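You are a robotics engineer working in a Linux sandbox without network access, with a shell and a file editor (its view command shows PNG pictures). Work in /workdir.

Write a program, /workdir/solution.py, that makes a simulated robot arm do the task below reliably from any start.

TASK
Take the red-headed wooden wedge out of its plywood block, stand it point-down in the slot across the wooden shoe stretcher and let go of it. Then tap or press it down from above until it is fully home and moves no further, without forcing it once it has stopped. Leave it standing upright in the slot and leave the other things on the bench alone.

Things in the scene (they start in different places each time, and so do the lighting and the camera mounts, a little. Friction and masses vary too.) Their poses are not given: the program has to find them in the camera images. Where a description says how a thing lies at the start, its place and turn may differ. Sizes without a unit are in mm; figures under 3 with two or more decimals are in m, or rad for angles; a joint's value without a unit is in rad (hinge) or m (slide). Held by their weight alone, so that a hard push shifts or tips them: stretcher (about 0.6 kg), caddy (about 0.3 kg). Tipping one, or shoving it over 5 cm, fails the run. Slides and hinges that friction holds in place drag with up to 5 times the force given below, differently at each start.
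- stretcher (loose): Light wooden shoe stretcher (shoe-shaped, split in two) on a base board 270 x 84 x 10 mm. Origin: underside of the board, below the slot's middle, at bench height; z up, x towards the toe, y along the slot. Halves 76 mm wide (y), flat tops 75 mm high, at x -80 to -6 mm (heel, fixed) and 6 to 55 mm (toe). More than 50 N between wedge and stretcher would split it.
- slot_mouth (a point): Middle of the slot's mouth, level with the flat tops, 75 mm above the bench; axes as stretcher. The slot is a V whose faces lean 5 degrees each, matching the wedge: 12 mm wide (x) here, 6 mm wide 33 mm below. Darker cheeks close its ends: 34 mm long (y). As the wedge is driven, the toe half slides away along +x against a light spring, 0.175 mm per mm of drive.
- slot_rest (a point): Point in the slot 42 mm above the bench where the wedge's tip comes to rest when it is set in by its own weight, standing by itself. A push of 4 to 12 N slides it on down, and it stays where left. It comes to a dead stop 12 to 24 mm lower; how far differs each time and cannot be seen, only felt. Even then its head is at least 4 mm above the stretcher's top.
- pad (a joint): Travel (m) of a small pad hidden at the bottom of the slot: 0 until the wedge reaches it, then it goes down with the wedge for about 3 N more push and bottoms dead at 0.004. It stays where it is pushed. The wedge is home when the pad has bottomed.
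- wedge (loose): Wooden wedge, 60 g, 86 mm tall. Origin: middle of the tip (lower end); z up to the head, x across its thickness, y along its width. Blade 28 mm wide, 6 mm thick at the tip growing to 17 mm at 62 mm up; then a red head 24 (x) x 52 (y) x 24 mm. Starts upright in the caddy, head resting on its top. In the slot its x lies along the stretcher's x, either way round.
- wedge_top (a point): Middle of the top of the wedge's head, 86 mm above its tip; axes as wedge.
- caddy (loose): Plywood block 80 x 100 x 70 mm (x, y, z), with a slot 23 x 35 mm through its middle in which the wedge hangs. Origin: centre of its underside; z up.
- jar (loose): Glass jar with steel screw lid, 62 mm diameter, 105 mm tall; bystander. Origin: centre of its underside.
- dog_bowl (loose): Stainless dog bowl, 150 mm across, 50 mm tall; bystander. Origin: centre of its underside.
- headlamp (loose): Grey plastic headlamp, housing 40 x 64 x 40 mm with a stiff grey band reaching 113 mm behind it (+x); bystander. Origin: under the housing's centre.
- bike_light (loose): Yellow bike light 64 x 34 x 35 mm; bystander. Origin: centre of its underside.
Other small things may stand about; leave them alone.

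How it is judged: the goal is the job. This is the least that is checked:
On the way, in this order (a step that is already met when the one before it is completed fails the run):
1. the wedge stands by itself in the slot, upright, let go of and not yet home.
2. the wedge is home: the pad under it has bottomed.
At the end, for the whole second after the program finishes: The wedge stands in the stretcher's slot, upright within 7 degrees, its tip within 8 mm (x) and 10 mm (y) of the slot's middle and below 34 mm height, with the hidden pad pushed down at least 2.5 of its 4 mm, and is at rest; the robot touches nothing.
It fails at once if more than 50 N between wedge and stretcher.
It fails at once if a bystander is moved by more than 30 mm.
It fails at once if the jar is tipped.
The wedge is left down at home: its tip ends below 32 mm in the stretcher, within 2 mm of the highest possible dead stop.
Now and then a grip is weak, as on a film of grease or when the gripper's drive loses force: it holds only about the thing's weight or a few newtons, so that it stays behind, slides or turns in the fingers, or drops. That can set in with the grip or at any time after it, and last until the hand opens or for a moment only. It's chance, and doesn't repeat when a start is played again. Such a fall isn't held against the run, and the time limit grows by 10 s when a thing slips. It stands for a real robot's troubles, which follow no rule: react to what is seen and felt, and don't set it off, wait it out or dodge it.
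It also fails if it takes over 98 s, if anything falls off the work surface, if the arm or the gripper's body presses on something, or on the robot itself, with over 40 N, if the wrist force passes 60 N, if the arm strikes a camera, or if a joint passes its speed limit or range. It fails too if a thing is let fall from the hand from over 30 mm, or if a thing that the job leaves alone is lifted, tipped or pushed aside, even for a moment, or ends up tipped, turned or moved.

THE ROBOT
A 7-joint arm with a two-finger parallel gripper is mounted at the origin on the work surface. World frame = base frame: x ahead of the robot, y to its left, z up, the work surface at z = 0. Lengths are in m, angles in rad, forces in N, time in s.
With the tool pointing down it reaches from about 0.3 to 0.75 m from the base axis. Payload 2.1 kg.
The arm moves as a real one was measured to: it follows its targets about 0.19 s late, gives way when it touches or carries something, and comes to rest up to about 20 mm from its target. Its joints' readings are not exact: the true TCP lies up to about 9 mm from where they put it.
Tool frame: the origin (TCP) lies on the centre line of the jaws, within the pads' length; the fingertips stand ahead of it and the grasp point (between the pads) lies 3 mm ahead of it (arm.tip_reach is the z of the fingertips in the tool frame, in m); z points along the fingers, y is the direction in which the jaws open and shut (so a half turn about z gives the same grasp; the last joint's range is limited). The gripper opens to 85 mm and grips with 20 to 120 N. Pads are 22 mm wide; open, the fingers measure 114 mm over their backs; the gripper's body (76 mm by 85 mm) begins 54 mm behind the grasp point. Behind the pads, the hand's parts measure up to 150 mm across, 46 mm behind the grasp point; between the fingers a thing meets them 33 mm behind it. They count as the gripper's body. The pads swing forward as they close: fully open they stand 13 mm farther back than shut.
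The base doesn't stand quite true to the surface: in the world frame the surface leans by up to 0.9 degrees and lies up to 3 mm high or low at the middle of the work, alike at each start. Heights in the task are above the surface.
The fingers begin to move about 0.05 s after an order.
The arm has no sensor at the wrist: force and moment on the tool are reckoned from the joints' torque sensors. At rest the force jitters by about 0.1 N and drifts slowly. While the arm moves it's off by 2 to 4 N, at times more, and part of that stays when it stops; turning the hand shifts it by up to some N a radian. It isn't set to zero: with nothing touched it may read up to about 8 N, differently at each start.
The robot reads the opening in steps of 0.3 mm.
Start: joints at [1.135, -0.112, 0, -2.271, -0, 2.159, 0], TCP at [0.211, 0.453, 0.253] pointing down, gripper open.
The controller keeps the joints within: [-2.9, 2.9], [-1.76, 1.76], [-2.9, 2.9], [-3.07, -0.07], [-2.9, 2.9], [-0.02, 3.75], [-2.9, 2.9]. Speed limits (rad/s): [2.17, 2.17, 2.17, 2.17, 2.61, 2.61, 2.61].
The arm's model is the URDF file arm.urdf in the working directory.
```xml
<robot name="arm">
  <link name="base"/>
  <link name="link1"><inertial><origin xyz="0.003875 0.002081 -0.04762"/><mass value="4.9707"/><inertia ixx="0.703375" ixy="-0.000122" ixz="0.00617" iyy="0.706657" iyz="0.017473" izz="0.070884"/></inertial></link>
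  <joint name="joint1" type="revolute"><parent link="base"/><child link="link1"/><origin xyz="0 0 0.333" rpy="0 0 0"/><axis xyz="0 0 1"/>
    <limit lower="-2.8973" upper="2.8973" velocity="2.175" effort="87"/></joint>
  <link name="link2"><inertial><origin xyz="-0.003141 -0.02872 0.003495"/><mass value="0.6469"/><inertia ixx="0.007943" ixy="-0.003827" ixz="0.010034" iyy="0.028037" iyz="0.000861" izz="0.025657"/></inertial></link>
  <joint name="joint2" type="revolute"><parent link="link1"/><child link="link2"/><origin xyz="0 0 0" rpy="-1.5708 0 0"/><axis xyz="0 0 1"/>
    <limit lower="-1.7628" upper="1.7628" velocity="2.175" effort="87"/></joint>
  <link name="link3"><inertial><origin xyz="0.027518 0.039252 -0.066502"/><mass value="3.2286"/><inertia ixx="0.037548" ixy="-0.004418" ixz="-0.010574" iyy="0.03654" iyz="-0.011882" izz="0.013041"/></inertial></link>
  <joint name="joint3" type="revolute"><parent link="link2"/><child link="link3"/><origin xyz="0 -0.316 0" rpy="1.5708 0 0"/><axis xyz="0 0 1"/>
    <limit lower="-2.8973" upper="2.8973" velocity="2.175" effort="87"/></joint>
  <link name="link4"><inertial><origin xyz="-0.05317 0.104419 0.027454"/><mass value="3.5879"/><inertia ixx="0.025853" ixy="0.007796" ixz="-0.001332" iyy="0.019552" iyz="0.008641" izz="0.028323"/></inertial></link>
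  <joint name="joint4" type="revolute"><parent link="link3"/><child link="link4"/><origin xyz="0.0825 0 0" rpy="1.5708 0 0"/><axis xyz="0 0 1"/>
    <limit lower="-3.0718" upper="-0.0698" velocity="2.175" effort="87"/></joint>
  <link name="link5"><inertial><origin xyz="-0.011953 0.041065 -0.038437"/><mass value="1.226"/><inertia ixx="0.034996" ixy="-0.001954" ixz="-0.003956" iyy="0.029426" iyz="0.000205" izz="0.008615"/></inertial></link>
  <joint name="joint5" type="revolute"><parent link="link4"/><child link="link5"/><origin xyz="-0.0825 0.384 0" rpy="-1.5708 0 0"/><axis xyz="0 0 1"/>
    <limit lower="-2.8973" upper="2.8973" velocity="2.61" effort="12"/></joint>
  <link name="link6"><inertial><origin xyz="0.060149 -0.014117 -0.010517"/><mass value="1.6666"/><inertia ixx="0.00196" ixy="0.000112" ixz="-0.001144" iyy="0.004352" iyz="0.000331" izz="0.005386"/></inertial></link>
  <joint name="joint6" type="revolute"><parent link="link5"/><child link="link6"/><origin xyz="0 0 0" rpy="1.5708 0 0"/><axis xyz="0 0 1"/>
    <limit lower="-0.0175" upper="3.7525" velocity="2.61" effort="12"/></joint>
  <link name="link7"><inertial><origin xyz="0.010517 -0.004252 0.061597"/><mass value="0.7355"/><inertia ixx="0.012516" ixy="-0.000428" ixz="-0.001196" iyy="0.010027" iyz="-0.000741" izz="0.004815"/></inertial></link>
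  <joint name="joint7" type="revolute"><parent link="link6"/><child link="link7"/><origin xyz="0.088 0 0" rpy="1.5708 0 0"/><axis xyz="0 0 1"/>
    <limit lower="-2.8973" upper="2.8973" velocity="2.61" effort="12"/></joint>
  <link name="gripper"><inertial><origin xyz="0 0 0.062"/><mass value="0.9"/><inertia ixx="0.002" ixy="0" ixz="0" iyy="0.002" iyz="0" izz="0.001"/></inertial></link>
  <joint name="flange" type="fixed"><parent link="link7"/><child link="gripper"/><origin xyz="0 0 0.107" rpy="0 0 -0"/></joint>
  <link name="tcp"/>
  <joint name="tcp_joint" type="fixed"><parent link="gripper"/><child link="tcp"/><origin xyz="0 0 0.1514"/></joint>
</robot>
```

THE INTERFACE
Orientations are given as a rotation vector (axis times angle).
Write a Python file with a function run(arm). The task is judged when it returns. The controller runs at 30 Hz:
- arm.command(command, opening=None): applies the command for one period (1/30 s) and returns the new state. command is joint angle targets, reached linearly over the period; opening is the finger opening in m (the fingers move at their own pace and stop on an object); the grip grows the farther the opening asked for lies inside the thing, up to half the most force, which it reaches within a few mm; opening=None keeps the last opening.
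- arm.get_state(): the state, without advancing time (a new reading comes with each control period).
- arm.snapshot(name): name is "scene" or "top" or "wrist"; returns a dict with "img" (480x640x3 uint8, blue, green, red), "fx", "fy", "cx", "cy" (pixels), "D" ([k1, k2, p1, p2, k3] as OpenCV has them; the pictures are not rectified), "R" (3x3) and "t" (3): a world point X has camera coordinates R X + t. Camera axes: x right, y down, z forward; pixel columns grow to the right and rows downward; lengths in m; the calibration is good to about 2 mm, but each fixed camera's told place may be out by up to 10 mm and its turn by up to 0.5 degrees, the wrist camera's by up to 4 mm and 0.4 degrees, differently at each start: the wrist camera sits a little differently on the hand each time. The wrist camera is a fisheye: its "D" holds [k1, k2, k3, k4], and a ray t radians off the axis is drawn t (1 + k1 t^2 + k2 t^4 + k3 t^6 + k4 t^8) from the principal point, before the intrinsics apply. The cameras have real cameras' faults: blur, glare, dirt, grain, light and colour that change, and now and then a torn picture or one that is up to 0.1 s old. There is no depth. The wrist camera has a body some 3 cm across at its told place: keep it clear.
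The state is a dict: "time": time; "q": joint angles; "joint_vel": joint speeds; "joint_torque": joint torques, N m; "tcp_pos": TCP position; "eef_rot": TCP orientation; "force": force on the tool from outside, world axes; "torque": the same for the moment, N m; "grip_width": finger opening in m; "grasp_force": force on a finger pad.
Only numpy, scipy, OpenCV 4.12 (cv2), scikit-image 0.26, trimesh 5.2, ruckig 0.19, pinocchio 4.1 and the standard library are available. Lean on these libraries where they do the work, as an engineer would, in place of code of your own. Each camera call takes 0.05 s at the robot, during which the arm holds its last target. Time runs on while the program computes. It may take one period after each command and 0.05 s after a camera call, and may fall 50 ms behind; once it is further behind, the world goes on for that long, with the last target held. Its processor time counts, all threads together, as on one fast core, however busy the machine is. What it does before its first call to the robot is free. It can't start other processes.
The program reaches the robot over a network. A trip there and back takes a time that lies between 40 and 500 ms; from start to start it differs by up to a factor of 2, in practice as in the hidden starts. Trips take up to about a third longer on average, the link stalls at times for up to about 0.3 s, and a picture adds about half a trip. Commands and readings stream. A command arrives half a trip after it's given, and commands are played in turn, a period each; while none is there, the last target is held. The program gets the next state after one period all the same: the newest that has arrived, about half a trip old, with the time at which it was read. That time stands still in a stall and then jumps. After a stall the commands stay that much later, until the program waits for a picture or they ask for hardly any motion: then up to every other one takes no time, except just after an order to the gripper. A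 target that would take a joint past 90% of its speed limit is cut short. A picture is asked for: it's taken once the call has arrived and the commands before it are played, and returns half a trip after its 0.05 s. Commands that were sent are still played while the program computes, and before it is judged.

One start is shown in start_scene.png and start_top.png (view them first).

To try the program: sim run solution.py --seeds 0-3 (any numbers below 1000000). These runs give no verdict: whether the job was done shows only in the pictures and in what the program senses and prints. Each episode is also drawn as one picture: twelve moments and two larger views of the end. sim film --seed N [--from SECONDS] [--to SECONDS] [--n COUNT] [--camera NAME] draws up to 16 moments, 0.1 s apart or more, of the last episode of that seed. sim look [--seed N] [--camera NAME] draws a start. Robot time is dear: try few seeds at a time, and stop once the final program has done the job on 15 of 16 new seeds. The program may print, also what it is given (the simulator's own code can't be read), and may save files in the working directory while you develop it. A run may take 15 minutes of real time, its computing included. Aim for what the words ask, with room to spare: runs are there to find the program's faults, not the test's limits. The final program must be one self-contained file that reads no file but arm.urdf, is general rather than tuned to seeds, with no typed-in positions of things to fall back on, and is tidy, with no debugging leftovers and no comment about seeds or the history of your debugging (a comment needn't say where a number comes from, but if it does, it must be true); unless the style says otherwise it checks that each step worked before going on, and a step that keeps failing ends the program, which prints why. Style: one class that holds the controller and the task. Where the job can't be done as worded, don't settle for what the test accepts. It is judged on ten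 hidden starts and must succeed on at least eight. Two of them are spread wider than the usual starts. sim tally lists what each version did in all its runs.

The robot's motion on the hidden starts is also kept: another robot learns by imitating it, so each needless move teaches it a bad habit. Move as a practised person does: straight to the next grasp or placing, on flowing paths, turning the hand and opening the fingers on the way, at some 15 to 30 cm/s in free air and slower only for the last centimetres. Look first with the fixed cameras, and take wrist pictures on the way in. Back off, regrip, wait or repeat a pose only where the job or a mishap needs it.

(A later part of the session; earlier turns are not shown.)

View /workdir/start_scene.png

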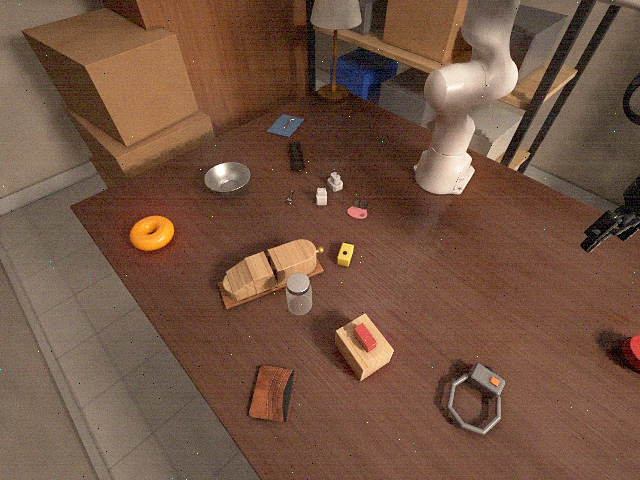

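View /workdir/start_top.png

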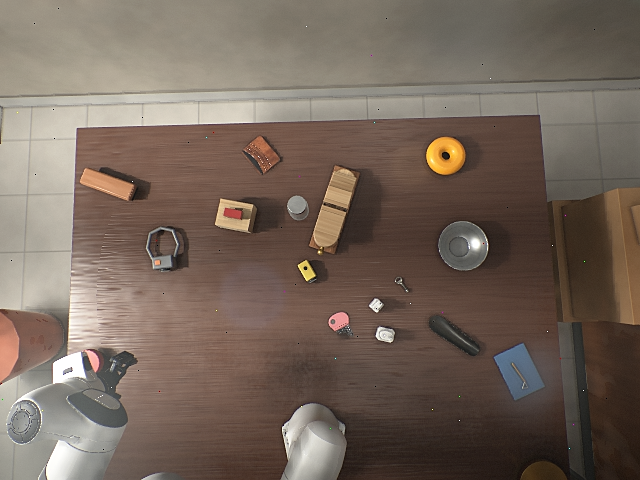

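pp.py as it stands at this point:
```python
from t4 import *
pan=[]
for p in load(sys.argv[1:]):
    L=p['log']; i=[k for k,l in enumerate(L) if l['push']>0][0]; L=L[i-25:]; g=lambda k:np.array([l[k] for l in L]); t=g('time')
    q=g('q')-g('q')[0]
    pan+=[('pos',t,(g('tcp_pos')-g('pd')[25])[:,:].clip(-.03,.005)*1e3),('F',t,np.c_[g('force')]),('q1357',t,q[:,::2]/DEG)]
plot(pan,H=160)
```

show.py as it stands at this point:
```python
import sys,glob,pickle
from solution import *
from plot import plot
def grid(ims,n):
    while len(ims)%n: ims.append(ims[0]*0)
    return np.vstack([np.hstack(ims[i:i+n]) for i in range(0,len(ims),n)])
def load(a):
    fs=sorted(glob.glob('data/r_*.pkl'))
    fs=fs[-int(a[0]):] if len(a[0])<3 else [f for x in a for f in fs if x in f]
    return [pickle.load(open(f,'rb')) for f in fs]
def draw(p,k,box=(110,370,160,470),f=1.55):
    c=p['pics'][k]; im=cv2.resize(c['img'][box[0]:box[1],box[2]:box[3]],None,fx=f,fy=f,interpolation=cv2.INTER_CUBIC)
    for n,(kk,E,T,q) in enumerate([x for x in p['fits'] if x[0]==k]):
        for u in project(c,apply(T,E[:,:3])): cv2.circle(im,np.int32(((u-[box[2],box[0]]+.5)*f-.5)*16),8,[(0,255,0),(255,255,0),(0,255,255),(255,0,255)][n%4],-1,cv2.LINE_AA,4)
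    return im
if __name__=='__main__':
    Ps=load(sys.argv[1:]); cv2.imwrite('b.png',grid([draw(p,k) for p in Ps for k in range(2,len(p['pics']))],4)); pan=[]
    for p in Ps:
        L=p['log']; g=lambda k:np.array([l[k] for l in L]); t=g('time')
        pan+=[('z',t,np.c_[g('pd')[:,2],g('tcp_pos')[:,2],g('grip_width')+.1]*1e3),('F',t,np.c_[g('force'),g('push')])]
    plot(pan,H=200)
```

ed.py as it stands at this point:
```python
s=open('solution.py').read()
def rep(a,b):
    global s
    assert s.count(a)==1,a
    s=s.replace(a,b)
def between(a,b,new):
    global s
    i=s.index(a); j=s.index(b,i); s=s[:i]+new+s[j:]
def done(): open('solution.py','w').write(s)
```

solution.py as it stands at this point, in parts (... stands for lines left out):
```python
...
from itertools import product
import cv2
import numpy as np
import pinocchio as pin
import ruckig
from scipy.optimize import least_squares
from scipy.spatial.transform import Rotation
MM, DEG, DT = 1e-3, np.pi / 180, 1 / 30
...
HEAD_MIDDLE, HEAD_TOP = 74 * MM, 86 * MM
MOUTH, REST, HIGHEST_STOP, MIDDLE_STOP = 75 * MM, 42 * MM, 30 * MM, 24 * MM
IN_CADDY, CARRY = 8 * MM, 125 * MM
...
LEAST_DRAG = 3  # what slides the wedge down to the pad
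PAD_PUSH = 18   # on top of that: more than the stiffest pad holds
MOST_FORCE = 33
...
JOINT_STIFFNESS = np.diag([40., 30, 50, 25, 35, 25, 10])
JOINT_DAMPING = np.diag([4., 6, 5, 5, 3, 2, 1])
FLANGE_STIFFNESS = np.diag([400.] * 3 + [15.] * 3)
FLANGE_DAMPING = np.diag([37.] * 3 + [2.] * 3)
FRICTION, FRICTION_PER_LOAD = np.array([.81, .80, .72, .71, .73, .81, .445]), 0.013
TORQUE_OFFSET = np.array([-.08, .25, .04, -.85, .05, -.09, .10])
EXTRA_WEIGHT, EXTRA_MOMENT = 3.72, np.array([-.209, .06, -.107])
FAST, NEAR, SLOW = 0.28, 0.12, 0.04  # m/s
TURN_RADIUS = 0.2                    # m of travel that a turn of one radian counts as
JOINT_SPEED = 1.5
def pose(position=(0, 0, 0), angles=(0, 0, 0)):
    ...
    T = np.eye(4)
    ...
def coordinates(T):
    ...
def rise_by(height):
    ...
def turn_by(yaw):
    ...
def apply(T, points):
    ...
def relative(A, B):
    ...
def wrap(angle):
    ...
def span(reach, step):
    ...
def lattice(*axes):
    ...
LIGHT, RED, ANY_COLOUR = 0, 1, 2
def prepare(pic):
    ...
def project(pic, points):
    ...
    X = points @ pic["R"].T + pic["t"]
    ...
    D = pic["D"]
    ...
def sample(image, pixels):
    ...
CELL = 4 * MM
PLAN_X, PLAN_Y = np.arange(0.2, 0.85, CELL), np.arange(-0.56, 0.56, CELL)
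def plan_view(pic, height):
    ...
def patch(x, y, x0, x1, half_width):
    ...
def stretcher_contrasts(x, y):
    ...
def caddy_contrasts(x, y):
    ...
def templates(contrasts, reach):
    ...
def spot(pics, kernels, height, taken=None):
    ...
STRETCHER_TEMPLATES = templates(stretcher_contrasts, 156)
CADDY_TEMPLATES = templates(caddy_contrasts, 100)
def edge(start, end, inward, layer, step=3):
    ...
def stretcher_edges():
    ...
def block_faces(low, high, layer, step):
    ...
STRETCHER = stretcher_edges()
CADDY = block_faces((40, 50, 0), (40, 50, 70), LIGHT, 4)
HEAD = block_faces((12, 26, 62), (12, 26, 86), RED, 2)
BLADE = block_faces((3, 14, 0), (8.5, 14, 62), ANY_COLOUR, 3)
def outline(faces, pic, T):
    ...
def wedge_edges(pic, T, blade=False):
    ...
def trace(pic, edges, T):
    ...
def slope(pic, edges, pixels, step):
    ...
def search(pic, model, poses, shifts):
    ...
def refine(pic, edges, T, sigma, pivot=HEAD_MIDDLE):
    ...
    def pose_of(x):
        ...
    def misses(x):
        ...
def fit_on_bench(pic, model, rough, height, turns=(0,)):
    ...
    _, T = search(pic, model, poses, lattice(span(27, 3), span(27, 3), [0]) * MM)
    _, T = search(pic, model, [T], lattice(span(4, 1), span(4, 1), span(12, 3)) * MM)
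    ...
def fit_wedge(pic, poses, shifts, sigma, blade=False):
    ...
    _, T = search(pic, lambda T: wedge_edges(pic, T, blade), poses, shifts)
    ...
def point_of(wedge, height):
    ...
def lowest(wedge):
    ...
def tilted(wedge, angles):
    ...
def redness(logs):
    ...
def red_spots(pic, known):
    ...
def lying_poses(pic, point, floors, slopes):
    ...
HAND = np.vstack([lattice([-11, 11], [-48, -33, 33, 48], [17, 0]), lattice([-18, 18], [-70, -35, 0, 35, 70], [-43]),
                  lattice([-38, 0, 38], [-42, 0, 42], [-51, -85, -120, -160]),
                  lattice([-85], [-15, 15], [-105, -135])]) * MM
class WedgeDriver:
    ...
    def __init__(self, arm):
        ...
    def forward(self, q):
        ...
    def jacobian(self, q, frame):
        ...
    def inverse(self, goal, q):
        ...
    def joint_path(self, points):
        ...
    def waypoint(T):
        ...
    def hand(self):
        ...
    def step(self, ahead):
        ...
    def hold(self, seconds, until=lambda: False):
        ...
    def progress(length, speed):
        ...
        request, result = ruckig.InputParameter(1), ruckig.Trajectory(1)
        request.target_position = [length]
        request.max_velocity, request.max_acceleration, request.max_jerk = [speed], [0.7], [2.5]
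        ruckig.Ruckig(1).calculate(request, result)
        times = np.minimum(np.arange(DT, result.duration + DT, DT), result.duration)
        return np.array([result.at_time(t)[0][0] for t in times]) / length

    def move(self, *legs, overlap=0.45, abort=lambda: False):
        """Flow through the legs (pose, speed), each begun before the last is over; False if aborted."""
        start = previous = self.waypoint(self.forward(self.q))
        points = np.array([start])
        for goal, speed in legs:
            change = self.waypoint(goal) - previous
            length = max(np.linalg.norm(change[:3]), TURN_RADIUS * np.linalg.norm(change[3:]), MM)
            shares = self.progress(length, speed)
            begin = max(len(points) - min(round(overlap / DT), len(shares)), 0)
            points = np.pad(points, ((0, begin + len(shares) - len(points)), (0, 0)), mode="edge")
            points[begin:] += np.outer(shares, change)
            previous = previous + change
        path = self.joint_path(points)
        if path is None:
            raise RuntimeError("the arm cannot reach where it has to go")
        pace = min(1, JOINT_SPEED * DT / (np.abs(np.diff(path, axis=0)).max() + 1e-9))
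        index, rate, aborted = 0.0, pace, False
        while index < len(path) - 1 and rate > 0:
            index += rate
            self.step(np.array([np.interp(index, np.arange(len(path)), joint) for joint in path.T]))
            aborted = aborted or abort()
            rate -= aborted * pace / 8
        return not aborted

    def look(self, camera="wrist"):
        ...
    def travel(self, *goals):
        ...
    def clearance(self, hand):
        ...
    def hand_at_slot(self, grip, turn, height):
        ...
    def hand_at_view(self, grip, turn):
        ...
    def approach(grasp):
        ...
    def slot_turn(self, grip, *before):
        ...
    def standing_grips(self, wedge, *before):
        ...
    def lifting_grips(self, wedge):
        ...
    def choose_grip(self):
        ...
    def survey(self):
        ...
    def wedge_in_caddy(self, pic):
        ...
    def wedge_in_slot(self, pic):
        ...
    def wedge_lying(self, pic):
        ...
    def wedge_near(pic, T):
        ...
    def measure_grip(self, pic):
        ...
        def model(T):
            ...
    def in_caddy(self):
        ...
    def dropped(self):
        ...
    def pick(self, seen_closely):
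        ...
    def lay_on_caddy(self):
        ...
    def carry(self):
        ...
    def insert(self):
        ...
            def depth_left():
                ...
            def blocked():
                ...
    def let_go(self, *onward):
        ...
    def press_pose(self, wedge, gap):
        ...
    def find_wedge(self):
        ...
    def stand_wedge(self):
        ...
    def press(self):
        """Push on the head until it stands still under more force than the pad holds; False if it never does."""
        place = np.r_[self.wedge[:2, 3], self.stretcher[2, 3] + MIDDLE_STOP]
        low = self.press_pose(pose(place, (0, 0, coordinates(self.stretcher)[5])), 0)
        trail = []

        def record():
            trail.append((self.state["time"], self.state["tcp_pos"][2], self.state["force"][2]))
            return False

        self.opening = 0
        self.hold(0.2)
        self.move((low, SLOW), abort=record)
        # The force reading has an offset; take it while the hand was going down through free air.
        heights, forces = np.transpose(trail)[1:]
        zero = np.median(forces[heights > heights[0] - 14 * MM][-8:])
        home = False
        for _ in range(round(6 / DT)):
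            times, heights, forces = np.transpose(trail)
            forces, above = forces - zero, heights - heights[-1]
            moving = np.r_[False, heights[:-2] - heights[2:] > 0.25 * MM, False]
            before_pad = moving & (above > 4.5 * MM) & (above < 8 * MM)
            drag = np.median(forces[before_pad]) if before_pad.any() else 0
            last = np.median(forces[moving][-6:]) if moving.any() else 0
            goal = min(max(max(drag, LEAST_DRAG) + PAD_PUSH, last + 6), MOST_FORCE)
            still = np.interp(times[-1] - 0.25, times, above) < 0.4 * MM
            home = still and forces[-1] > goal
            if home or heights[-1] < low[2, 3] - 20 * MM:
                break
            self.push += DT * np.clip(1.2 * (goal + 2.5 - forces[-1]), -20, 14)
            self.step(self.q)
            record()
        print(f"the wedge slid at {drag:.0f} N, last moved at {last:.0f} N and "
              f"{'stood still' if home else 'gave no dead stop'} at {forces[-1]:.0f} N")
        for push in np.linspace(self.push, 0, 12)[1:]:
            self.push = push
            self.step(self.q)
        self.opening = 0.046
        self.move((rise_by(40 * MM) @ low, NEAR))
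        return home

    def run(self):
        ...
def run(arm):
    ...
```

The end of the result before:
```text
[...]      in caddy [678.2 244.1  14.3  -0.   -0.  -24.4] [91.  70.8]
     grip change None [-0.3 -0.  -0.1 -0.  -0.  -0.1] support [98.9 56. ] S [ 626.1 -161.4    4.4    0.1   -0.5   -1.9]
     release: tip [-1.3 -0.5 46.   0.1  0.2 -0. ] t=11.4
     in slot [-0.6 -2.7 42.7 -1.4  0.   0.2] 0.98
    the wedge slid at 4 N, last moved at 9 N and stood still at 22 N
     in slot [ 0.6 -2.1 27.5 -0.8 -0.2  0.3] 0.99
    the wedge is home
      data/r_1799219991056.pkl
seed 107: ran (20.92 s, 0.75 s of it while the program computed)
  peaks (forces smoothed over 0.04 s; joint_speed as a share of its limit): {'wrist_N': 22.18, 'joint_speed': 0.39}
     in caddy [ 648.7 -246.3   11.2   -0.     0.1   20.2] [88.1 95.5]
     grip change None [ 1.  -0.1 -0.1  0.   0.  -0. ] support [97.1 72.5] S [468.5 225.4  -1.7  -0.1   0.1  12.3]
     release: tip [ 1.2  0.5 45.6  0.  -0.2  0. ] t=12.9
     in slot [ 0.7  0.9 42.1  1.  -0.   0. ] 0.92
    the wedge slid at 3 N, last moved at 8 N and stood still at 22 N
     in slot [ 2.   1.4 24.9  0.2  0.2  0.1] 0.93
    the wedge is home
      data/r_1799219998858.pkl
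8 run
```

```bash
cd /workdir; python pp.py 9890162 9902633 9985173; python - <<'E'
from show import *
Ps=load(['9890162','9902633'])
cv2.imwrite('b.png',grid([draw(p,k,(110,370,130,500),1.7) for p in Ps for k in (3,4,5)],3))
E
```

View /workdir/b.png

View /workdir/a.png

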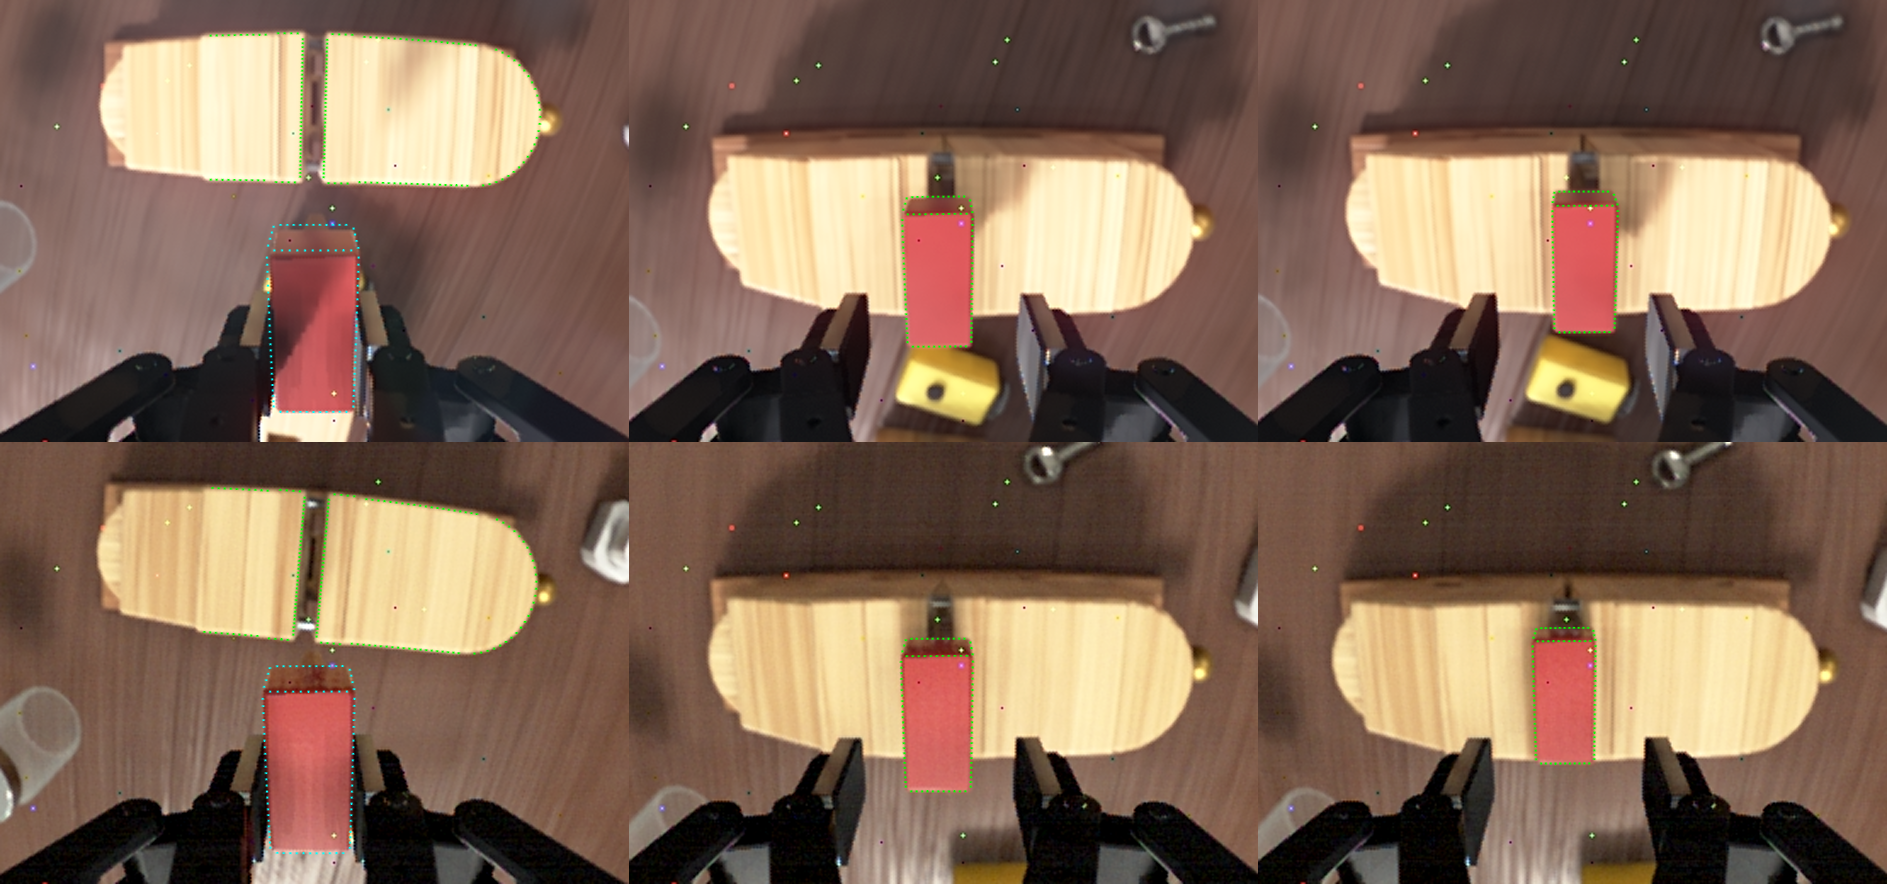

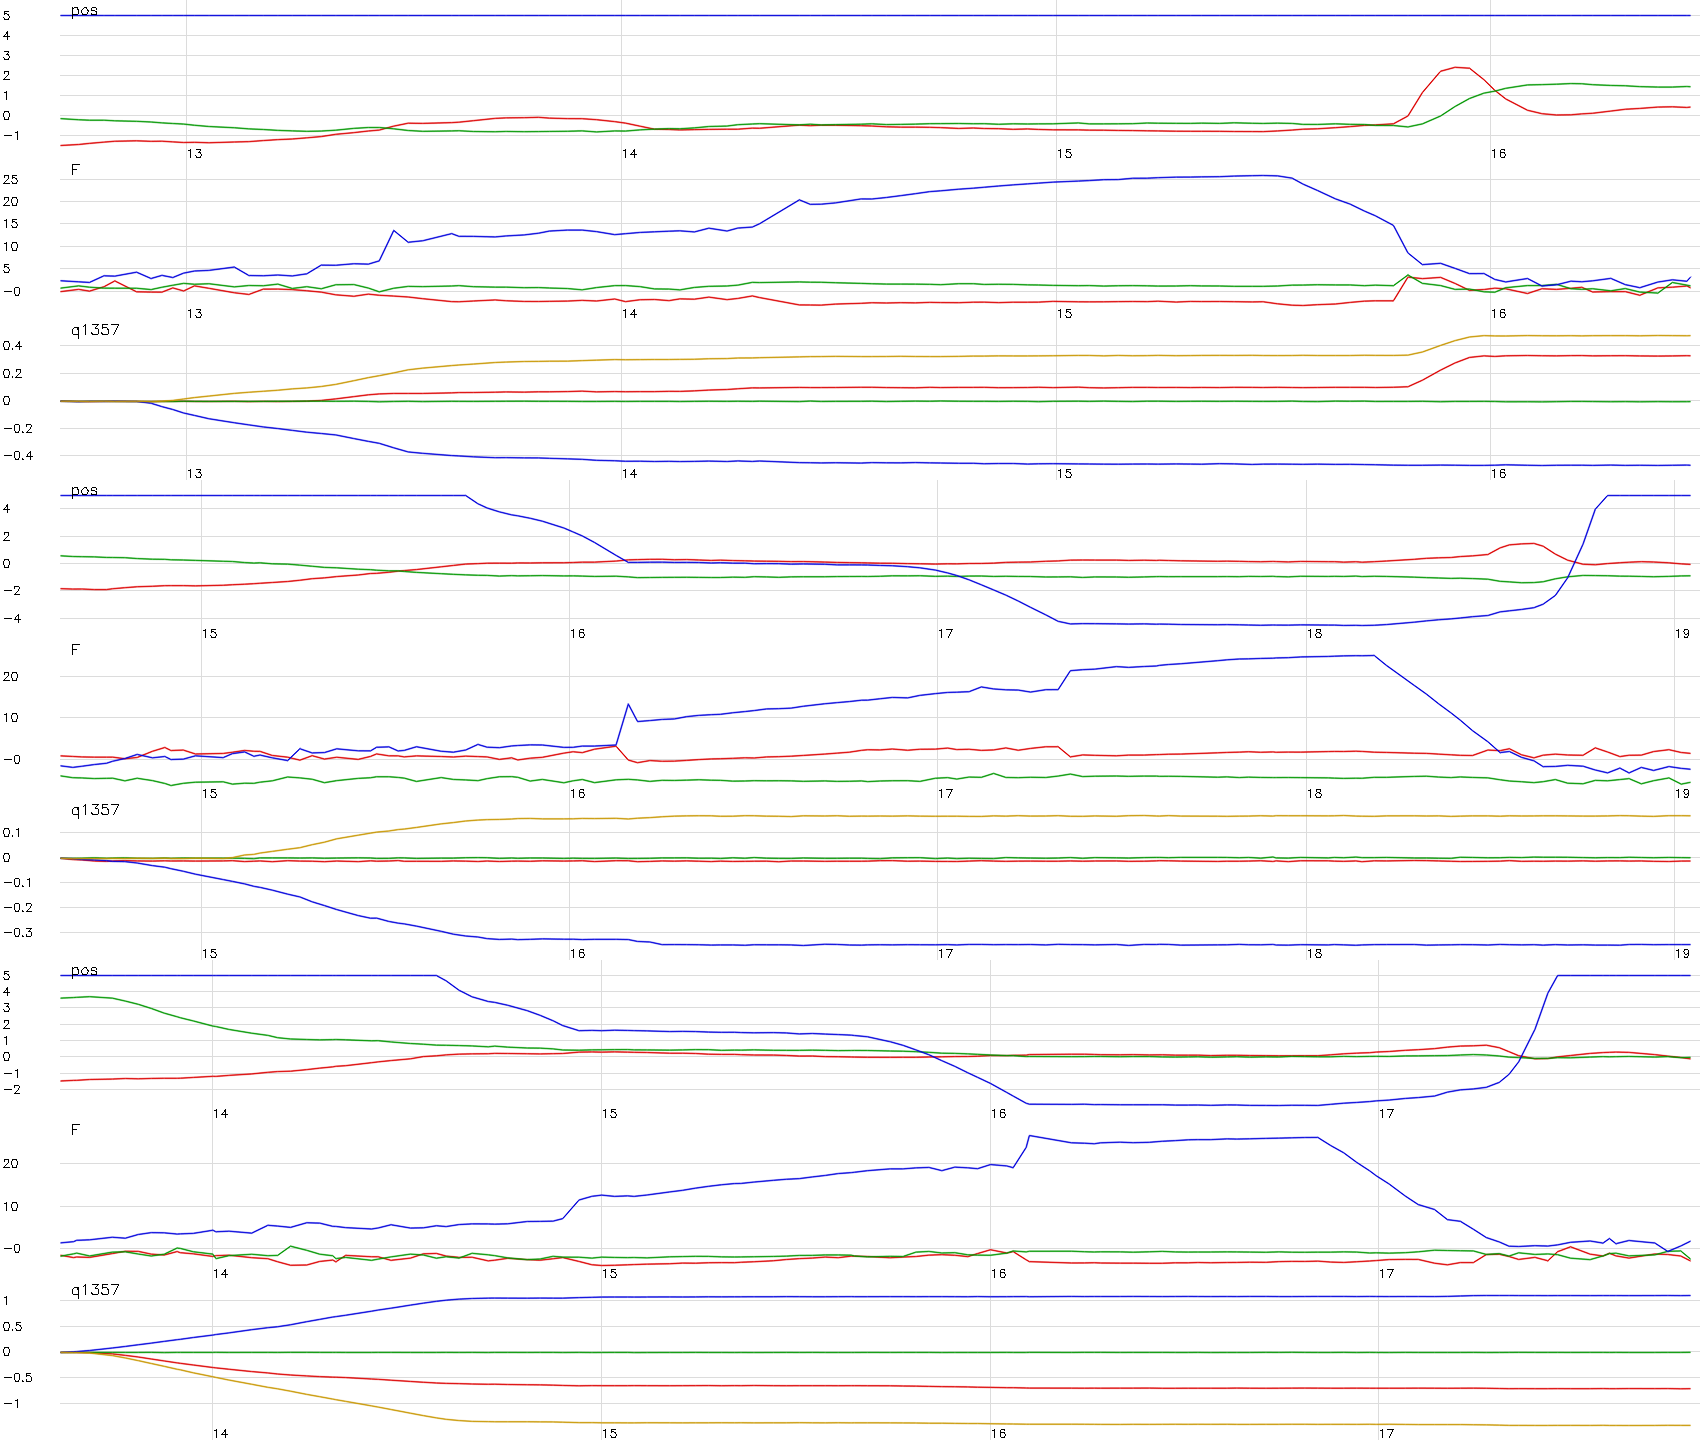

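```bash
cd /workdir; python - <<'E'
from ed import *
s_=s
rep('''    def move(self, *legs, overlap=0.45, abort=lambda: False):
        """Flow through the legs (pose, speed), each begun before the last is over; False if aborted."""''','''    def move(self, *legs, overlap=0.45, watch=lambda: False):
        """Flow through the legs (pose, speed), each begun before the last is over.

        watch is called every period; once it returns True the arm brakes and the result is False.
        """''')
rep("aborted = aborted or abort()","aborted = aborted or bool(watch())")
rep('''        place = np.r_[self.wedge[:2, 3],''','''        place = np.r_[point_of(self.wedge, HEAD_TOP)[:2],''')
rep('''self.state["force"][2]))
            return False
''','''self.state["force"][2]))

        def open_when_clear():
            if self.forward(self.q)[2, 3] > heights[-1] + 6 * MM:
                self.opening = 0.046
''')
rep('''        self.opening = 0.046
        self.move((rise_by(40 * MM) @ low, NEAR))
''','''        self.move((rise_by(heights[-1] - low[2, 3] + 40 * MM) @ low, NEAR), watch=open_when_clear)
''')
import ed
ed.s=ed.s.replace("abort=","watch=")
done()
E
sed -n '/^class WedgeDriver/,$p' solution.py; awk 'length>120' solution.py; wc -l solution.py
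```

```text
class WedgeDriver:
    """The arm's controller and the task."""

    def __init__(self, arm):
        self.arm = arm
        self.model = pin.buildModelFromUrdf("arm.urdf")
        self.data = self.model.createData()
        self.tcp, self.flange = self.model.getFrameId("tcp"), self.model.getFrameId("gripper")
        self.state = arm.get_state()
        self.q = np.array(self.state["q"])  # reference joint angles
        self.speed = np.zeros(7)
        self.sliding = np.zeros(7)          # way each joint last moved, from -1 to 1
        self.opening = 0.085
        self.push = 0.0                     # downward force asked of the hand
        self.stretcher = self.caddy = self.wedge = self.start_view = None
        self.grip = None                    # pose of the wedge in the tool frame
        self.width = None                   # size of the head between the fingers

    # ---- controller

    def forward(self, q):
        pin.framesForwardKinematics(self.model, self.data, q)
        return self.data.oMf[self.tcp].homogeneous

    def jacobian(self, q, frame):
        return pin.computeFrameJacobian(self.model, self.data, q, frame, pin.LOCAL_WORLD_ALIGNED)

    def inverse(self, goal, q):
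        """Joint angles near q that put the TCP at goal with joint 3 left as it is, or None."""
        q, free = q.copy(), [0, 1, 3, 4, 5, 6]
        for _ in range(40):
            T = self.forward(q)
            error = np.r_[goal[:3, 3] - T[:3, 3], pin.log3(goal[:3, :3] @ T[:3, :3].T)]
            if np.linalg.norm(error) < 1e-5:
                inside = (q > self.model.lowerPositionLimit + 0.1) & (q < self.model.upperPositionLimit - 0.1)
                return q if inside.all() else None
            J = self.jacobian(q, self.tcp)[:, free]
            q[free] += np.linalg.solve(J.T @ J + 1e-5 * np.eye(6), J.T @ error).clip(-0.3, 0.3)
        return None

    def joint_path(self, points):
        """Joint angles along tool coordinates, bowed away from the base if need be; None if out of reach."""
        radii = np.hypot(points[:, 0], points[:, 1])
        nearest = min(0.34, radii[0] - 0.06, radii[-1] - 0.06)
        stretch = 1 + 0.01 * np.logaddexp(0, (nearest - radii) / 0.01) / radii
        path = [self.q]
        for x, k in zip(points, stretch):
            path.append(self.inverse(pose(x[:3] * [k, k, 1], x[3:]), path[-1]))
            if path[-1] is None:
                return None
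        return np.array(path)

    @staticmethod
    def waypoint(T):
        """Tool coordinates, with the yaw unwrapped so that the last joint stays within its range."""
        x = coordinates(T)
        bearing = np.arctan2(x[1], x[0])
        x[3] %= 2 * np.pi
        x[5] = bearing - wrap(bearing - x[5])
        return x

    @property
    def hand(self):
        return self.forward(np.array(self.state["q"]))

    def step(self, ahead):
        """One period along the reference, led by as much as the soft servo would give way."""
        q, coming = self.q, (ahead - self.q) / DT
        speed, acceleration = (coming + self.speed) / 2, (coming - self.speed) / DT
        self.sliding = np.clip(self.sliding + speed * DT / 5e-4, -1, 1)
        J = self.jacobian(q, self.flange)
        gravity = pin.computeGeneralizedGravity(self.model, self.data, q).copy()
        moment = np.cross(self.forward(q)[:3, :3] @ EXTRA_MOMENT, [0, 0, 1])
        torque = (TORQUE_OFFSET + J.T @ np.r_[0, 0, EXTRA_WEIGHT, moment]
                  + (FRICTION + FRICTION_PER_LOAD * np.abs(gravity)) * self.sliding
                  + 0.9 * (JOINT_DAMPING + J.T @ FLANGE_DAMPING @ J) @ speed
                  + pin.rnea(self.model, self.data, q, speed, acceleration) - gravity
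                  - self.push * self.jacobian(q, self.tcp)[2])
        target = q + np.linalg.solve(JOINT_STIFFNESS + J.T @ FLANGE_STIFFNESS @ J, torque)
        self.q, self.speed = ahead, coming
        self.state = self.arm.command(target, self.opening)

    def hold(self, seconds, until=lambda: False):
        """Stay put for a time, or until the condition holds; returns whether it did."""
        for _ in range(round(seconds / DT)):
            self.step(self.q)
            if until():
                return True
        return False

    @staticmethod
    def progress(length, speed):
        """Share of a leg done after each period, jerk-limited."""
        request, result = ruckig.InputParameter(1), ruckig.Trajectory(1)
        request.target_position = [length]
        request.max_velocity, request.max_acceleration, request.max_jerk = [speed], [0.7], [2.5]
        ruckig.Ruckig(1).calculate(request, result)
        times = np.minimum(np.arange(DT, result.duration + DT, DT), result.duration)
        return np.array([result.at_time(t)[0][0] for t in times]) / length

    def move(self, *legs, overlap=0.45, watch=lambda: False):
        """Flow through the legs (pose, speed), each begun before the last is over.

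        watch is called every period; once it returns True the arm brakes and the result is False.
        """
        start = previous = self.waypoint(self.forward(self.q))
        points = np.array([start])
        for goal, speed in legs:
            change = self.waypoint(goal) - previous
            length = max(np.linalg.norm(change[:3]), TURN_RADIUS * np.linalg.norm(change[3:]), MM)
            shares = self.progress(length, speed)
            begin = max(len(points) - min(round(overlap / DT), len(shares)), 0)
            points = np.pad(points, ((0, begin + len(shares) - len(points)), (0, 0)), mode="edge")
            points[begin:] += np.outer(shares, change)
            previous = previous + change
        path = self.joint_path(points)
        if path is None:
            raise RuntimeError("the arm cannot reach where it has to go")
        pace = min(1, JOINT_SPEED * DT / (np.abs(np.diff(path, axis=0)).max() + 1e-9))
        index, rate, aborted = 0.0, pace, False
        while index < len(path) - 1 and rate > 0:
            index += rate
            self.step(np.array([np.interp(index, np.arange(len(path)), joint) for joint in path.T]))
            aborted = aborted or bool(watch())
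            rate -= aborted * pace / 8
        return not aborted

    def look(self, camera="wrist"):
        """A picture with the arm at rest; the reference then starts from where the arm really is."""
        if self.speed.any():
            self.hold(0.2)
        pic = self.arm.snapshot(camera)
        self.state = self.arm.get_state()
        self.q = np.array(self.state["q"])
        return prepare(dict(pic))

    # ---- planning

    def travel(self, *goals):
        """Joint travel through the hand poses; infinite if the arm cannot follow them."""
        stops = [self.waypoint(T) for T in (self.forward(self.q), *goals)]
        path = self.joint_path(np.vstack([np.linspace(a, b, 11) for a, b in zip(stops, stops[1:])]))
        return np.inf if path is None else np.abs(np.diff(path, axis=0)).max(1).sum()

    def clearance(self, hand):
        """Least distance from the hand to the bench, the caddy and the stretcher."""
        points = apply(hand, HAND)
        gaps = [points[:, 2] - self.caddy[2, 3]]
        for T, size in ((self.caddy, (40, 50, 70)), (self.stretcher, (135, 42, 75))):
            gaps.append((np.abs(apply(np.linalg.inv(T), points)) - np.array(size) * MM).max(1))
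        return np.min(gaps)

    def hand_at_slot(self, grip, turn, height):
        return self.stretcher @ turn_by(turn) @ rise_by(height) @ np.linalg.inv(grip)

    def hand_at_view(self, grip, turn):
        """Over the stretcher, but enough aside that the held wedge does not hide the slot."""
        hand = self.hand_at_slot(grip, turn, CARRY)
        return pose(hand[:3, 0] * [1, 1, 0] * (0.04 if grip[2, 2] < -0.9 else 0.015)) @ hand

    @staticmethod
    def approach(grasp):
        """Hand poses on the way to a grasp: clear of everything, and where the picture is taken."""
        near = grasp @ rise_by(-0.08)
        return rise_by(max(0.18 - near[2, 3], 0.02)) @ near, near

    def slot_turn(self, grip, *before):
        """Cost and turn of the better way round to stand the wedge in the slot."""
        options = []
        for turn in (0, np.pi):
            view = self.hand_at_view(grip, turn)
            camera_trails = view[:3, 0] @ (view - before[-1])[:3, 3] > 0
            travel = self.travel(*before, view, self.hand_at_slot(grip, turn, REST))
            options.append((travel + 0.8 * camera_trails, turn))
        return min(options)

    def standing_grips(self, wedge, *before):
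        """(cost, width, grip) of the grips on the head with which the wedge can be stood in the slot.

        An upright wedge is taken across its thickness. A lying one is taken across whichever
        side is level, the hand leant so that the camera sees the blade.
        """
        upright = wedge[2, 2] > 0.85
        options = []
        for quarter, lean in product((1, 3), (0,)) if upright else product(range(4), (30, 40, 50)):
            grip = np.linalg.inv(rise_by(HEAD_MIDDLE) @ pose(angles=(np.pi, -lean * DEG, quarter * np.pi / 2))
                                 @ rise_by(-(17 if upright else 15) * MM))
            hand = wedge @ np.linalg.inv(grip)
            gap = self.clearance(hand)
            if upright or (abs(hand[2, 1]) < 0.55 and hand[2, 2] < -0.55 and gap > -4 * MM):
                way = (hand,) if upright else (*before, *self.approach(hand), hand, rise_by(0.11) @ hand)
                cost = self.slot_turn(grip, *way)[0] + lean / 30 + 300 * max(3 * MM - gap, 0)
                options.append((cost, 0.024 if quarter % 2 else 0.052, grip))
        return [option for option in options if option[0] < np.inf]

    def lifting_grips(self, wedge):
        """(cost, width, grip) of the grips from straight above on a lying wedge, by its head or its blade."""
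        broad_side_up = abs(wedge[2, 0]) > abs(wedge[2, 1])
        holds = ((HEAD_MIDDLE, 0.052), (44 * MM, 0.028)) if broad_side_up else ((HEAD_MIDDLE, 0.024),)
        options = []
        for (height, width), turn in product(holds, (0, np.pi)):  # the second costs a half turn later on
            place = point_of(wedge, height)
            place[2] = max(place[2] + 12 * MM, lowest(wedge) + self.arm.tip_reach + 3 * MM)
            hand = pose(place, (np.pi, 0, np.arctan2(wedge[1, 2], wedge[0, 2]) + turn))
            gap = self.clearance(rise_by(10 * MM) @ hand)
            if gap > -5 * MM:
                cost = self.travel(*self.approach(hand), hand) + turn + 300 * max(10 * MM - gap, 0)
                options.append((cost, width, relative(hand, wedge)))
        return [option for option in options if option[0] < np.inf]

    def choose_grip(self):
        """Choose how to take the wedge; False if it has to be laid on the caddy first.

        Down on the bench a leaning hand could sweep into other things; the caddy's top is clear.
        """
        on_bench = self.wedge[2, 2] < 0.85 and lowest(self.wedge) < self.caddy[2, 3] + 40 * MM
        standing = [] if on_bench else self.standing_grips(self.wedge)
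        options = standing or self.lifting_grips(self.wedge)
        if not options:
            raise RuntimeError("the wedge lies where the hand cannot take it")
        _, self.width, self.grip = min(options, key=lambda option: option[0])
        return bool(standing)

    # ---- seeing

    def survey(self):
        """Find the caddy and the stretcher roughly, with the fixed cameras."""
        for _ in range(3):
            pics = [self.look("top"), self.look("scene")]
            self.caddy, caddy_score = spot(pics, CADDY_TEMPLATES, IN_CADDY + HEAD_MIDDLE)
            self.stretcher, stretcher_score = spot(pics, STRETCHER_TEMPLATES, MOUTH, self.caddy)
            if min(stretcher_score, caddy_score) > 0.2:
                self.start_view = pics[0]
                self.wedge = self.caddy @ rise_by(IN_CADDY)
                return
        raise RuntimeError("the fixed cameras do not show the stretcher and the wedge")

    def wedge_in_caddy(self, pic):
        caddy = fit_on_bench(pic, lambda T: outline(CADDY, pic, T), self.caddy, 70 * MM)
        if caddy is None:
            return None
        poses = [caddy @ rise_by(IN_CADDY) @ turn_by(yaw * DEG) for yaw in span(15, 3)]
        wedge = fit_wedge(pic, poses, lattice(span(6, 1), span(6, 1), [0]) * MM, (5, 5, 0.5, 0.1, 0.1, 5))
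        if wedge is not None:
            self.caddy = caddy
        return wedge

    def wedge_in_slot(self, pic):
        """Pose of the wedge if it stands upright in the slot, else None."""
        poses = [self.stretcher @ rise_by(height) for height in np.arange(16, 52, 4) * MM]
        wedge = fit_wedge(pic, poses, lattice(span(6, 1), span(6, 1), [0]) * MM, (5, 5, 5, 1.5, 1.5, 3))
        if wedge is not None:
            x, y, z = relative(self.stretcher, wedge @ rise_by(HEAD_TOP))[:3, 3]
            if abs(x) < 7 * MM and abs(y) < 9 * MM and z < HEAD_TOP + REST + 12 * MM:
                return wedge
        return None

    def wedge_lying(self, pic):
        """Pose of a fallen wedge anywhere in the picture, flat or leaning on something, or None."""
        for point in red_spots(pic, self.start_view):
            floors = [self.caddy[2, 3]]
            for T, size in ((self.caddy, (45, 55, 70)), (self.stretcher, (125, 45, 75))):
                size, ray = np.array(size) * MM, point - pic["eye"]
                above = pic["eye"] + ray * (size[2] + 15 * MM - pic["eye"][2]) / ray[2]
                if (np.abs(apply(np.linalg.inv(T), above))[:2] < size[:2]).all():
                    floors.append(T[2, 3] + size[2])
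            best = (0, None)
            for slopes in ((9,), (-10, 25, 45, 65)):
                poses = lying_poses(pic, point, floors, np.array(slopes))
                best = max(best, search(pic, lambda T: wedge_edges(pic, T, True), poses,
                                        lattice(span(15, 3), span(15, 3), [0]) * MM), key=lambda match: match[0])
                if best[0] > 0.65:
                    break
            wedge = self.wedge_near(pic, best[1]) if best[0] > 0.4 else None
            if wedge is not None:
                return wedge
        return None

    @staticmethod
    def wedge_near(pic, T):
        """Pose of a fallen wedge that is near T, or None; one that lies flat keeps its height and slope."""
        centre = pose(point_of(T, HEAD_MIDDLE))
        poses = [centre @ turn_by(yaw * DEG) @ relative(centre, T) for yaw in span(12, 3)]
        up = T[2, :3] ** 2
        sigma = np.r_[5 - 4.5 * up, 0.4 + 4 * up] if abs(T[2, 2] - 0.16) < 0.08 else np.full(6, 4)
        return fit_wedge(pic, poses, lattice(span(14, 2), span(14, 2), [0]) * MM, sigma, blade=True)

    def measure_grip(self, pic):
        """Update the wedge's pose in the hand.

        Unless the blade is in view or the head has clearly slipped, only its place between the
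        pads is taken from this picture: the rest was seen better before the grasp.
        """
        hand = self.hand
        held = hand @ self.grip
        between = np.abs(self.grip[1, :3]).round()  # the wedge's axis from pad to pad
        axes = hand[:3, :3].T
        blade_in_view = self.grip[2, 2] > -0.9

        def model(T):
            return wedge_edges(pic, T, blade_in_view)

        steady_score, T = search(pic, model, [held], lattice(span(1.5, 1.5), span(6, 0.5), span(2, 2)) * MM @ axes)
        held = pose(axes[1] * ((T - held)[:3, 3] @ axes[1])) @ held
        score, T = search(pic, model, [tilted(held, angle * DEG * between) for angle in span(36, 4)],
                          lattice(span(10, 1), span(1, 1), np.arange(-8, 17, 2)) * MM @ axes)
        if blade_in_view or score > 1.15 * steady_score + 0.05:
            held, support = refine(pic, model(T), T, np.r_[4, 4, 4, 0.3 + 2 * between])
        else:
            held, support = refine(pic, model(held), held, np.r_[0.2 + 3 * between, 0.1, 0.1, 0.3])
        if support > 0.25:
            self.grip = relative(hand, held)

    # ---- task

    def in_caddy(self):
        return self.wedge[2, 2] > 0.98 and np.linalg.norm(relative(self.caddy, self.wedge)[:3, 3]) < 20 * MM

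    def dropped(self):
        return self.state["grip_width"] < self.width - 6 * MM

    def pick(self, seen_closely):
        """Close the fingers on the wedge's head; False if they do not hold it."""
        self.opening = self.width + 0.022
        clear, near = self.approach(self.wedge @ np.linalg.inv(self.grip))
        self.move(*[(hand, FAST) for hand in ([near] if self.in_caddy() else [clear, near])])
        pic = self.look()
        wedge = self.wedge_in_caddy(pic) if self.in_caddy() else self.wedge_near(pic, self.wedge)
        if wedge is not None:
            self.wedge = wedge
        elif not seen_closely:
            return False
        grasp = self.wedge @ np.linalg.inv(self.grip)
        self.move((grasp @ rise_by(-0.06), NEAR), (grasp, NEAR))
        self.opening = 0
        gripped = self.hold(2, until=lambda: self.state["grasp_force"] > 15)
        if not gripped or abs(self.state["grip_width"] - self.width) > 4 * MM:
            self.let_go()
            return False
        # The pads centre the head and square it to themselves, but leave it as it was in their plane.
        offset = coordinates(relative(self.hand, grasp))
        self.grip = pose(offset[:3] * [1, 0, 1], offset[3:] * [0, 1, 0]) @ self.grip
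        return True

    def lay_on_caddy(self):
        """Lay the held wedge flat on the caddy, turned for a grip that can stand it up; False if it is lost."""
        axis = self.wedge[:3, 2]
        level = np.cross([0, 0, 1], axis) / np.hypot(*axis[:2])
        flat = np.eye(4)
        flat[:3, :3] = Rotation.from_rotvec(level * (np.arcsin(axis[2]) - 9 * DEG)).as_matrix() @ self.wedge[:3, :3]
        options = []
        for yaw in np.arange(0, 360, 45) * DEG:
            wedge = self.caddy @ turn_by(yaw) @ flat @ rise_by(-28 * MM)
            wedge = rise_by(self.caddy[2, 3] + 71 * MM - lowest(wedge)) @ wedge
            options += [(cost, wedge) for cost, _, _ in self.standing_grips(wedge, wedge @ np.linalg.inv(self.grip))]
        if not options:
            raise RuntimeError("the wedge cannot be turned upright within the arm's reach")
        wedge = min(options, key=lambda option: option[0])[1]
        hand, down = self.forward(self.q), wedge @ np.linalg.inv(self.grip)
        lifted, over = rise_by(CARRY - lowest(self.wedge)) @ hand, rise_by(CARRY - lowest(wedge)) @ down
        if not self.move((lifted, FAST), (over, FAST), (down, NEAR / 2), overlap=0.3, watch=self.dropped):
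            return False
        self.wedge = wedge
        self.let_go()
        return True

    def carry(self):
        """Lift the wedge clear and bring it over the stretcher; False if it is lost on the way."""
        lifted = rise_by(CARRY + HEAD_MIDDLE - point_of(self.wedge, HEAD_MIDDLE)[2]) @ self.forward(self.q)
        view = self.hand_at_view(self.grip, self.slot_turn(self.grip, lifted)[1])
        return self.move((lifted, FAST), (view, FAST), watch=self.dropped)

    def insert(self):
        """Lower the wedge until it rests in the slot; False if it is lost on the way."""
        misses = [0, 4, -4, 8, -8]  # mm aside, in the plane of the pads, where the wedge's place is least sure
        for _ in range(7):
            pic = self.look()
            if self.dropped():
                return False
            stretcher = fit_on_bench(pic, lambda T: STRETCHER, self.stretcher, MOUTH, (0, np.pi))
            if stretcher is None:
                print("the slot is not seen clearly; looking from a little higher")
                self.move((self.forward(self.q) @ pose((0.01, 0, -0.02)), NEAR))
                continue
            self.measure_grip(pic)
            turn = np.pi * (relative(stretcher, self.hand @ self.grip)[0, 0] < 0)
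            self.stretcher = stretcher
            aside = pose(np.cross(self.hand[:3, 1], [0, 0, 1]) * misses.pop(0) * MM)
            over, down = (aside @ self.hand_at_slot(self.grip, turn, height) for height in (MOUTH + 10 * MM, REST))
            free = self.state["force"][2]

            def depth_left():
                return self.state["tcp_pos"][2] - down[2, 3]

            def blocked():
                return self.dropped() or (self.state["force"][2] > free + 8 and depth_left() > 10 * MM)

            if self.move((over, NEAR), (down, SLOW), overlap=0.25, watch=blocked):
                self.hold(1.5, until=lambda: blocked() or depth_left() < 4 * MM)
            if self.dropped():
                return False
            if depth_left() < 10 * MM:
                return True
            print("the tip met the slot's rim; looking again")
            self.move((over, NEAR), (self.hand_at_view(self.grip, turn), NEAR), overlap=0.25)
            if not misses:
                break
        raise RuntimeError("the wedge does not go into the slot")

    def let_go(self, *onward):
        """Open the fingers and draw them off the head."""
        self.opening = self.width + 0.022
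        self.hold(0.3)
        self.move((self.forward(self.q) @ rise_by(-0.035), NEAR), *onward)

    def press_pose(self, wedge, gap):
        """Hand upright with its fingertips at a gap over the wedge's head, turned as little as can be."""
        above = wedge @ rise_by(HEAD_TOP + self.arm.tip_reach + gap)
        return min((above @ pose(angles=(np.pi, 0, quarter * np.pi / 2)) for quarter in range(4)), key=self.travel)

    def find_wedge(self):
        """Look for the wedge after a mishap; True, with the hand ready over it, if it stands in the slot."""
        print("the wedge is not where it should be; looking for it")
        self.opening = 0.085
        here = self.waypoint(self.forward(self.q))
        for place in (here[:2], self.caddy[:2, 3], self.stretcher[:2, 3]):
            self.move((pose((*place, 0.24), (np.pi, 0, here[5])), FAST))
            pic = self.look()
            self.wedge = self.wedge_in_slot(pic)
            if self.wedge is not None:
                self.move((self.press_pose(self.wedge, 20 * MM), FAST))
                return True
            self.wedge = self.wedge_in_caddy(pic)
            if self.wedge is None:
                self.wedge = self.wedge_lying(pic)
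            if self.wedge is not None:
                return False
        raise RuntimeError("the wedge cannot be found")

    def stand_wedge(self):
        """Get the wedge to stand by itself in the slot."""
        for attempt in range(6):
            can_stand = self.choose_grip()
            held = self.pick(seen_closely=attempt > 0)
            if held and not can_stand and self.lay_on_caddy():
                continue
            if held and can_stand and self.carry() and self.insert():
                self.let_go((self.press_pose(self.stretcher @ rise_by(REST), 20 * MM), NEAR))
                self.wedge = self.wedge_in_slot(self.look())
                if self.wedge is not None:
                    return
            if self.find_wedge():
                return
        raise RuntimeError("the wedge keeps slipping from the hand")

    def press(self):
        """Push on the head until it stands still under more force than the pad holds; False if it never does."""
        place = np.r_[point_of(self.wedge, HEAD_TOP)[:2], self.stretcher[2, 3] + MIDDLE_STOP]
        low = self.press_pose(pose(place, (0, 0, coordinates(self.stretcher)[5])), 0)
        trail = []

        def record():
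            trail.append((self.state["time"], self.state["tcp_pos"][2], self.state["force"][2]))

        def open_when_clear():
            if self.forward(self.q)[2, 3] > heights[-1] + 6 * MM:
                self.opening = 0.046

        self.opening = 0
        self.hold(0.2)
        self.move((low, SLOW), watch=record)
        # The force reading has an offset; take it while the hand was going down through free air.
        heights, forces = np.transpose(trail)[1:]
        zero = np.median(forces[heights > heights[0] - 14 * MM][-8:])
        home = False
        for _ in range(round(6 / DT)):
            times, heights, forces = np.transpose(trail)
            forces, above = forces - zero, heights - heights[-1]
            moving = np.r_[False, heights[:-2] - heights[2:] > 0.25 * MM, False]
            before_pad = moving & (above > 4.5 * MM) & (above < 8 * MM)
            drag = np.median(forces[before_pad]) if before_pad.any() else 0
            last = np.median(forces[moving][-6:]) if moving.any() else 0
            goal = min(max(max(drag, LEAST_DRAG) + PAD_PUSH, last + 6), MOST_FORCE)
            still = np.interp(times[-1] - 0.25, times, above) < 0.4 * MM
            home = still and forces[-1] > goal
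            if home or heights[-1] < low[2, 3] - 20 * MM:
                break
            self.push += DT * np.clip(1.2 * (goal + 2.5 - forces[-1]), -20, 14)
            self.step(self.q)
            record()
        print(f"the wedge slid at {drag:.0f} N, last moved at {last:.0f} N and "
              f"{'stood still' if home else 'gave no dead stop'} at {forces[-1]:.0f} N")
        for push in np.linspace(self.push, 0, 12)[1:]:
            self.push = push
            self.step(self.q)
        self.move((rise_by(heights[-1] - low[2, 3] + 40 * MM) @ low, NEAR), watch=open_when_clear)
        return home

    def run(self):
        self.survey()
        self.stand_wedge()
        for _ in range(3):
            stopped = self.press()
            self.wedge = self.wedge_in_slot(self.look())
            if self.wedge is None and not self.find_wedge():
                self.stand_wedge()
            elif stopped and relative(self.stretcher, self.wedge)[2, 3] < HIGHEST_STOP + 6 * MM:
                print("the wedge is home")
                return
        raise RuntimeError("the wedge does not go home")


def run(arm):
    try:
        WedgeDriver(arm).run()
    except RuntimeError as error:
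        print("stopped:", error)
926 solution.py
```

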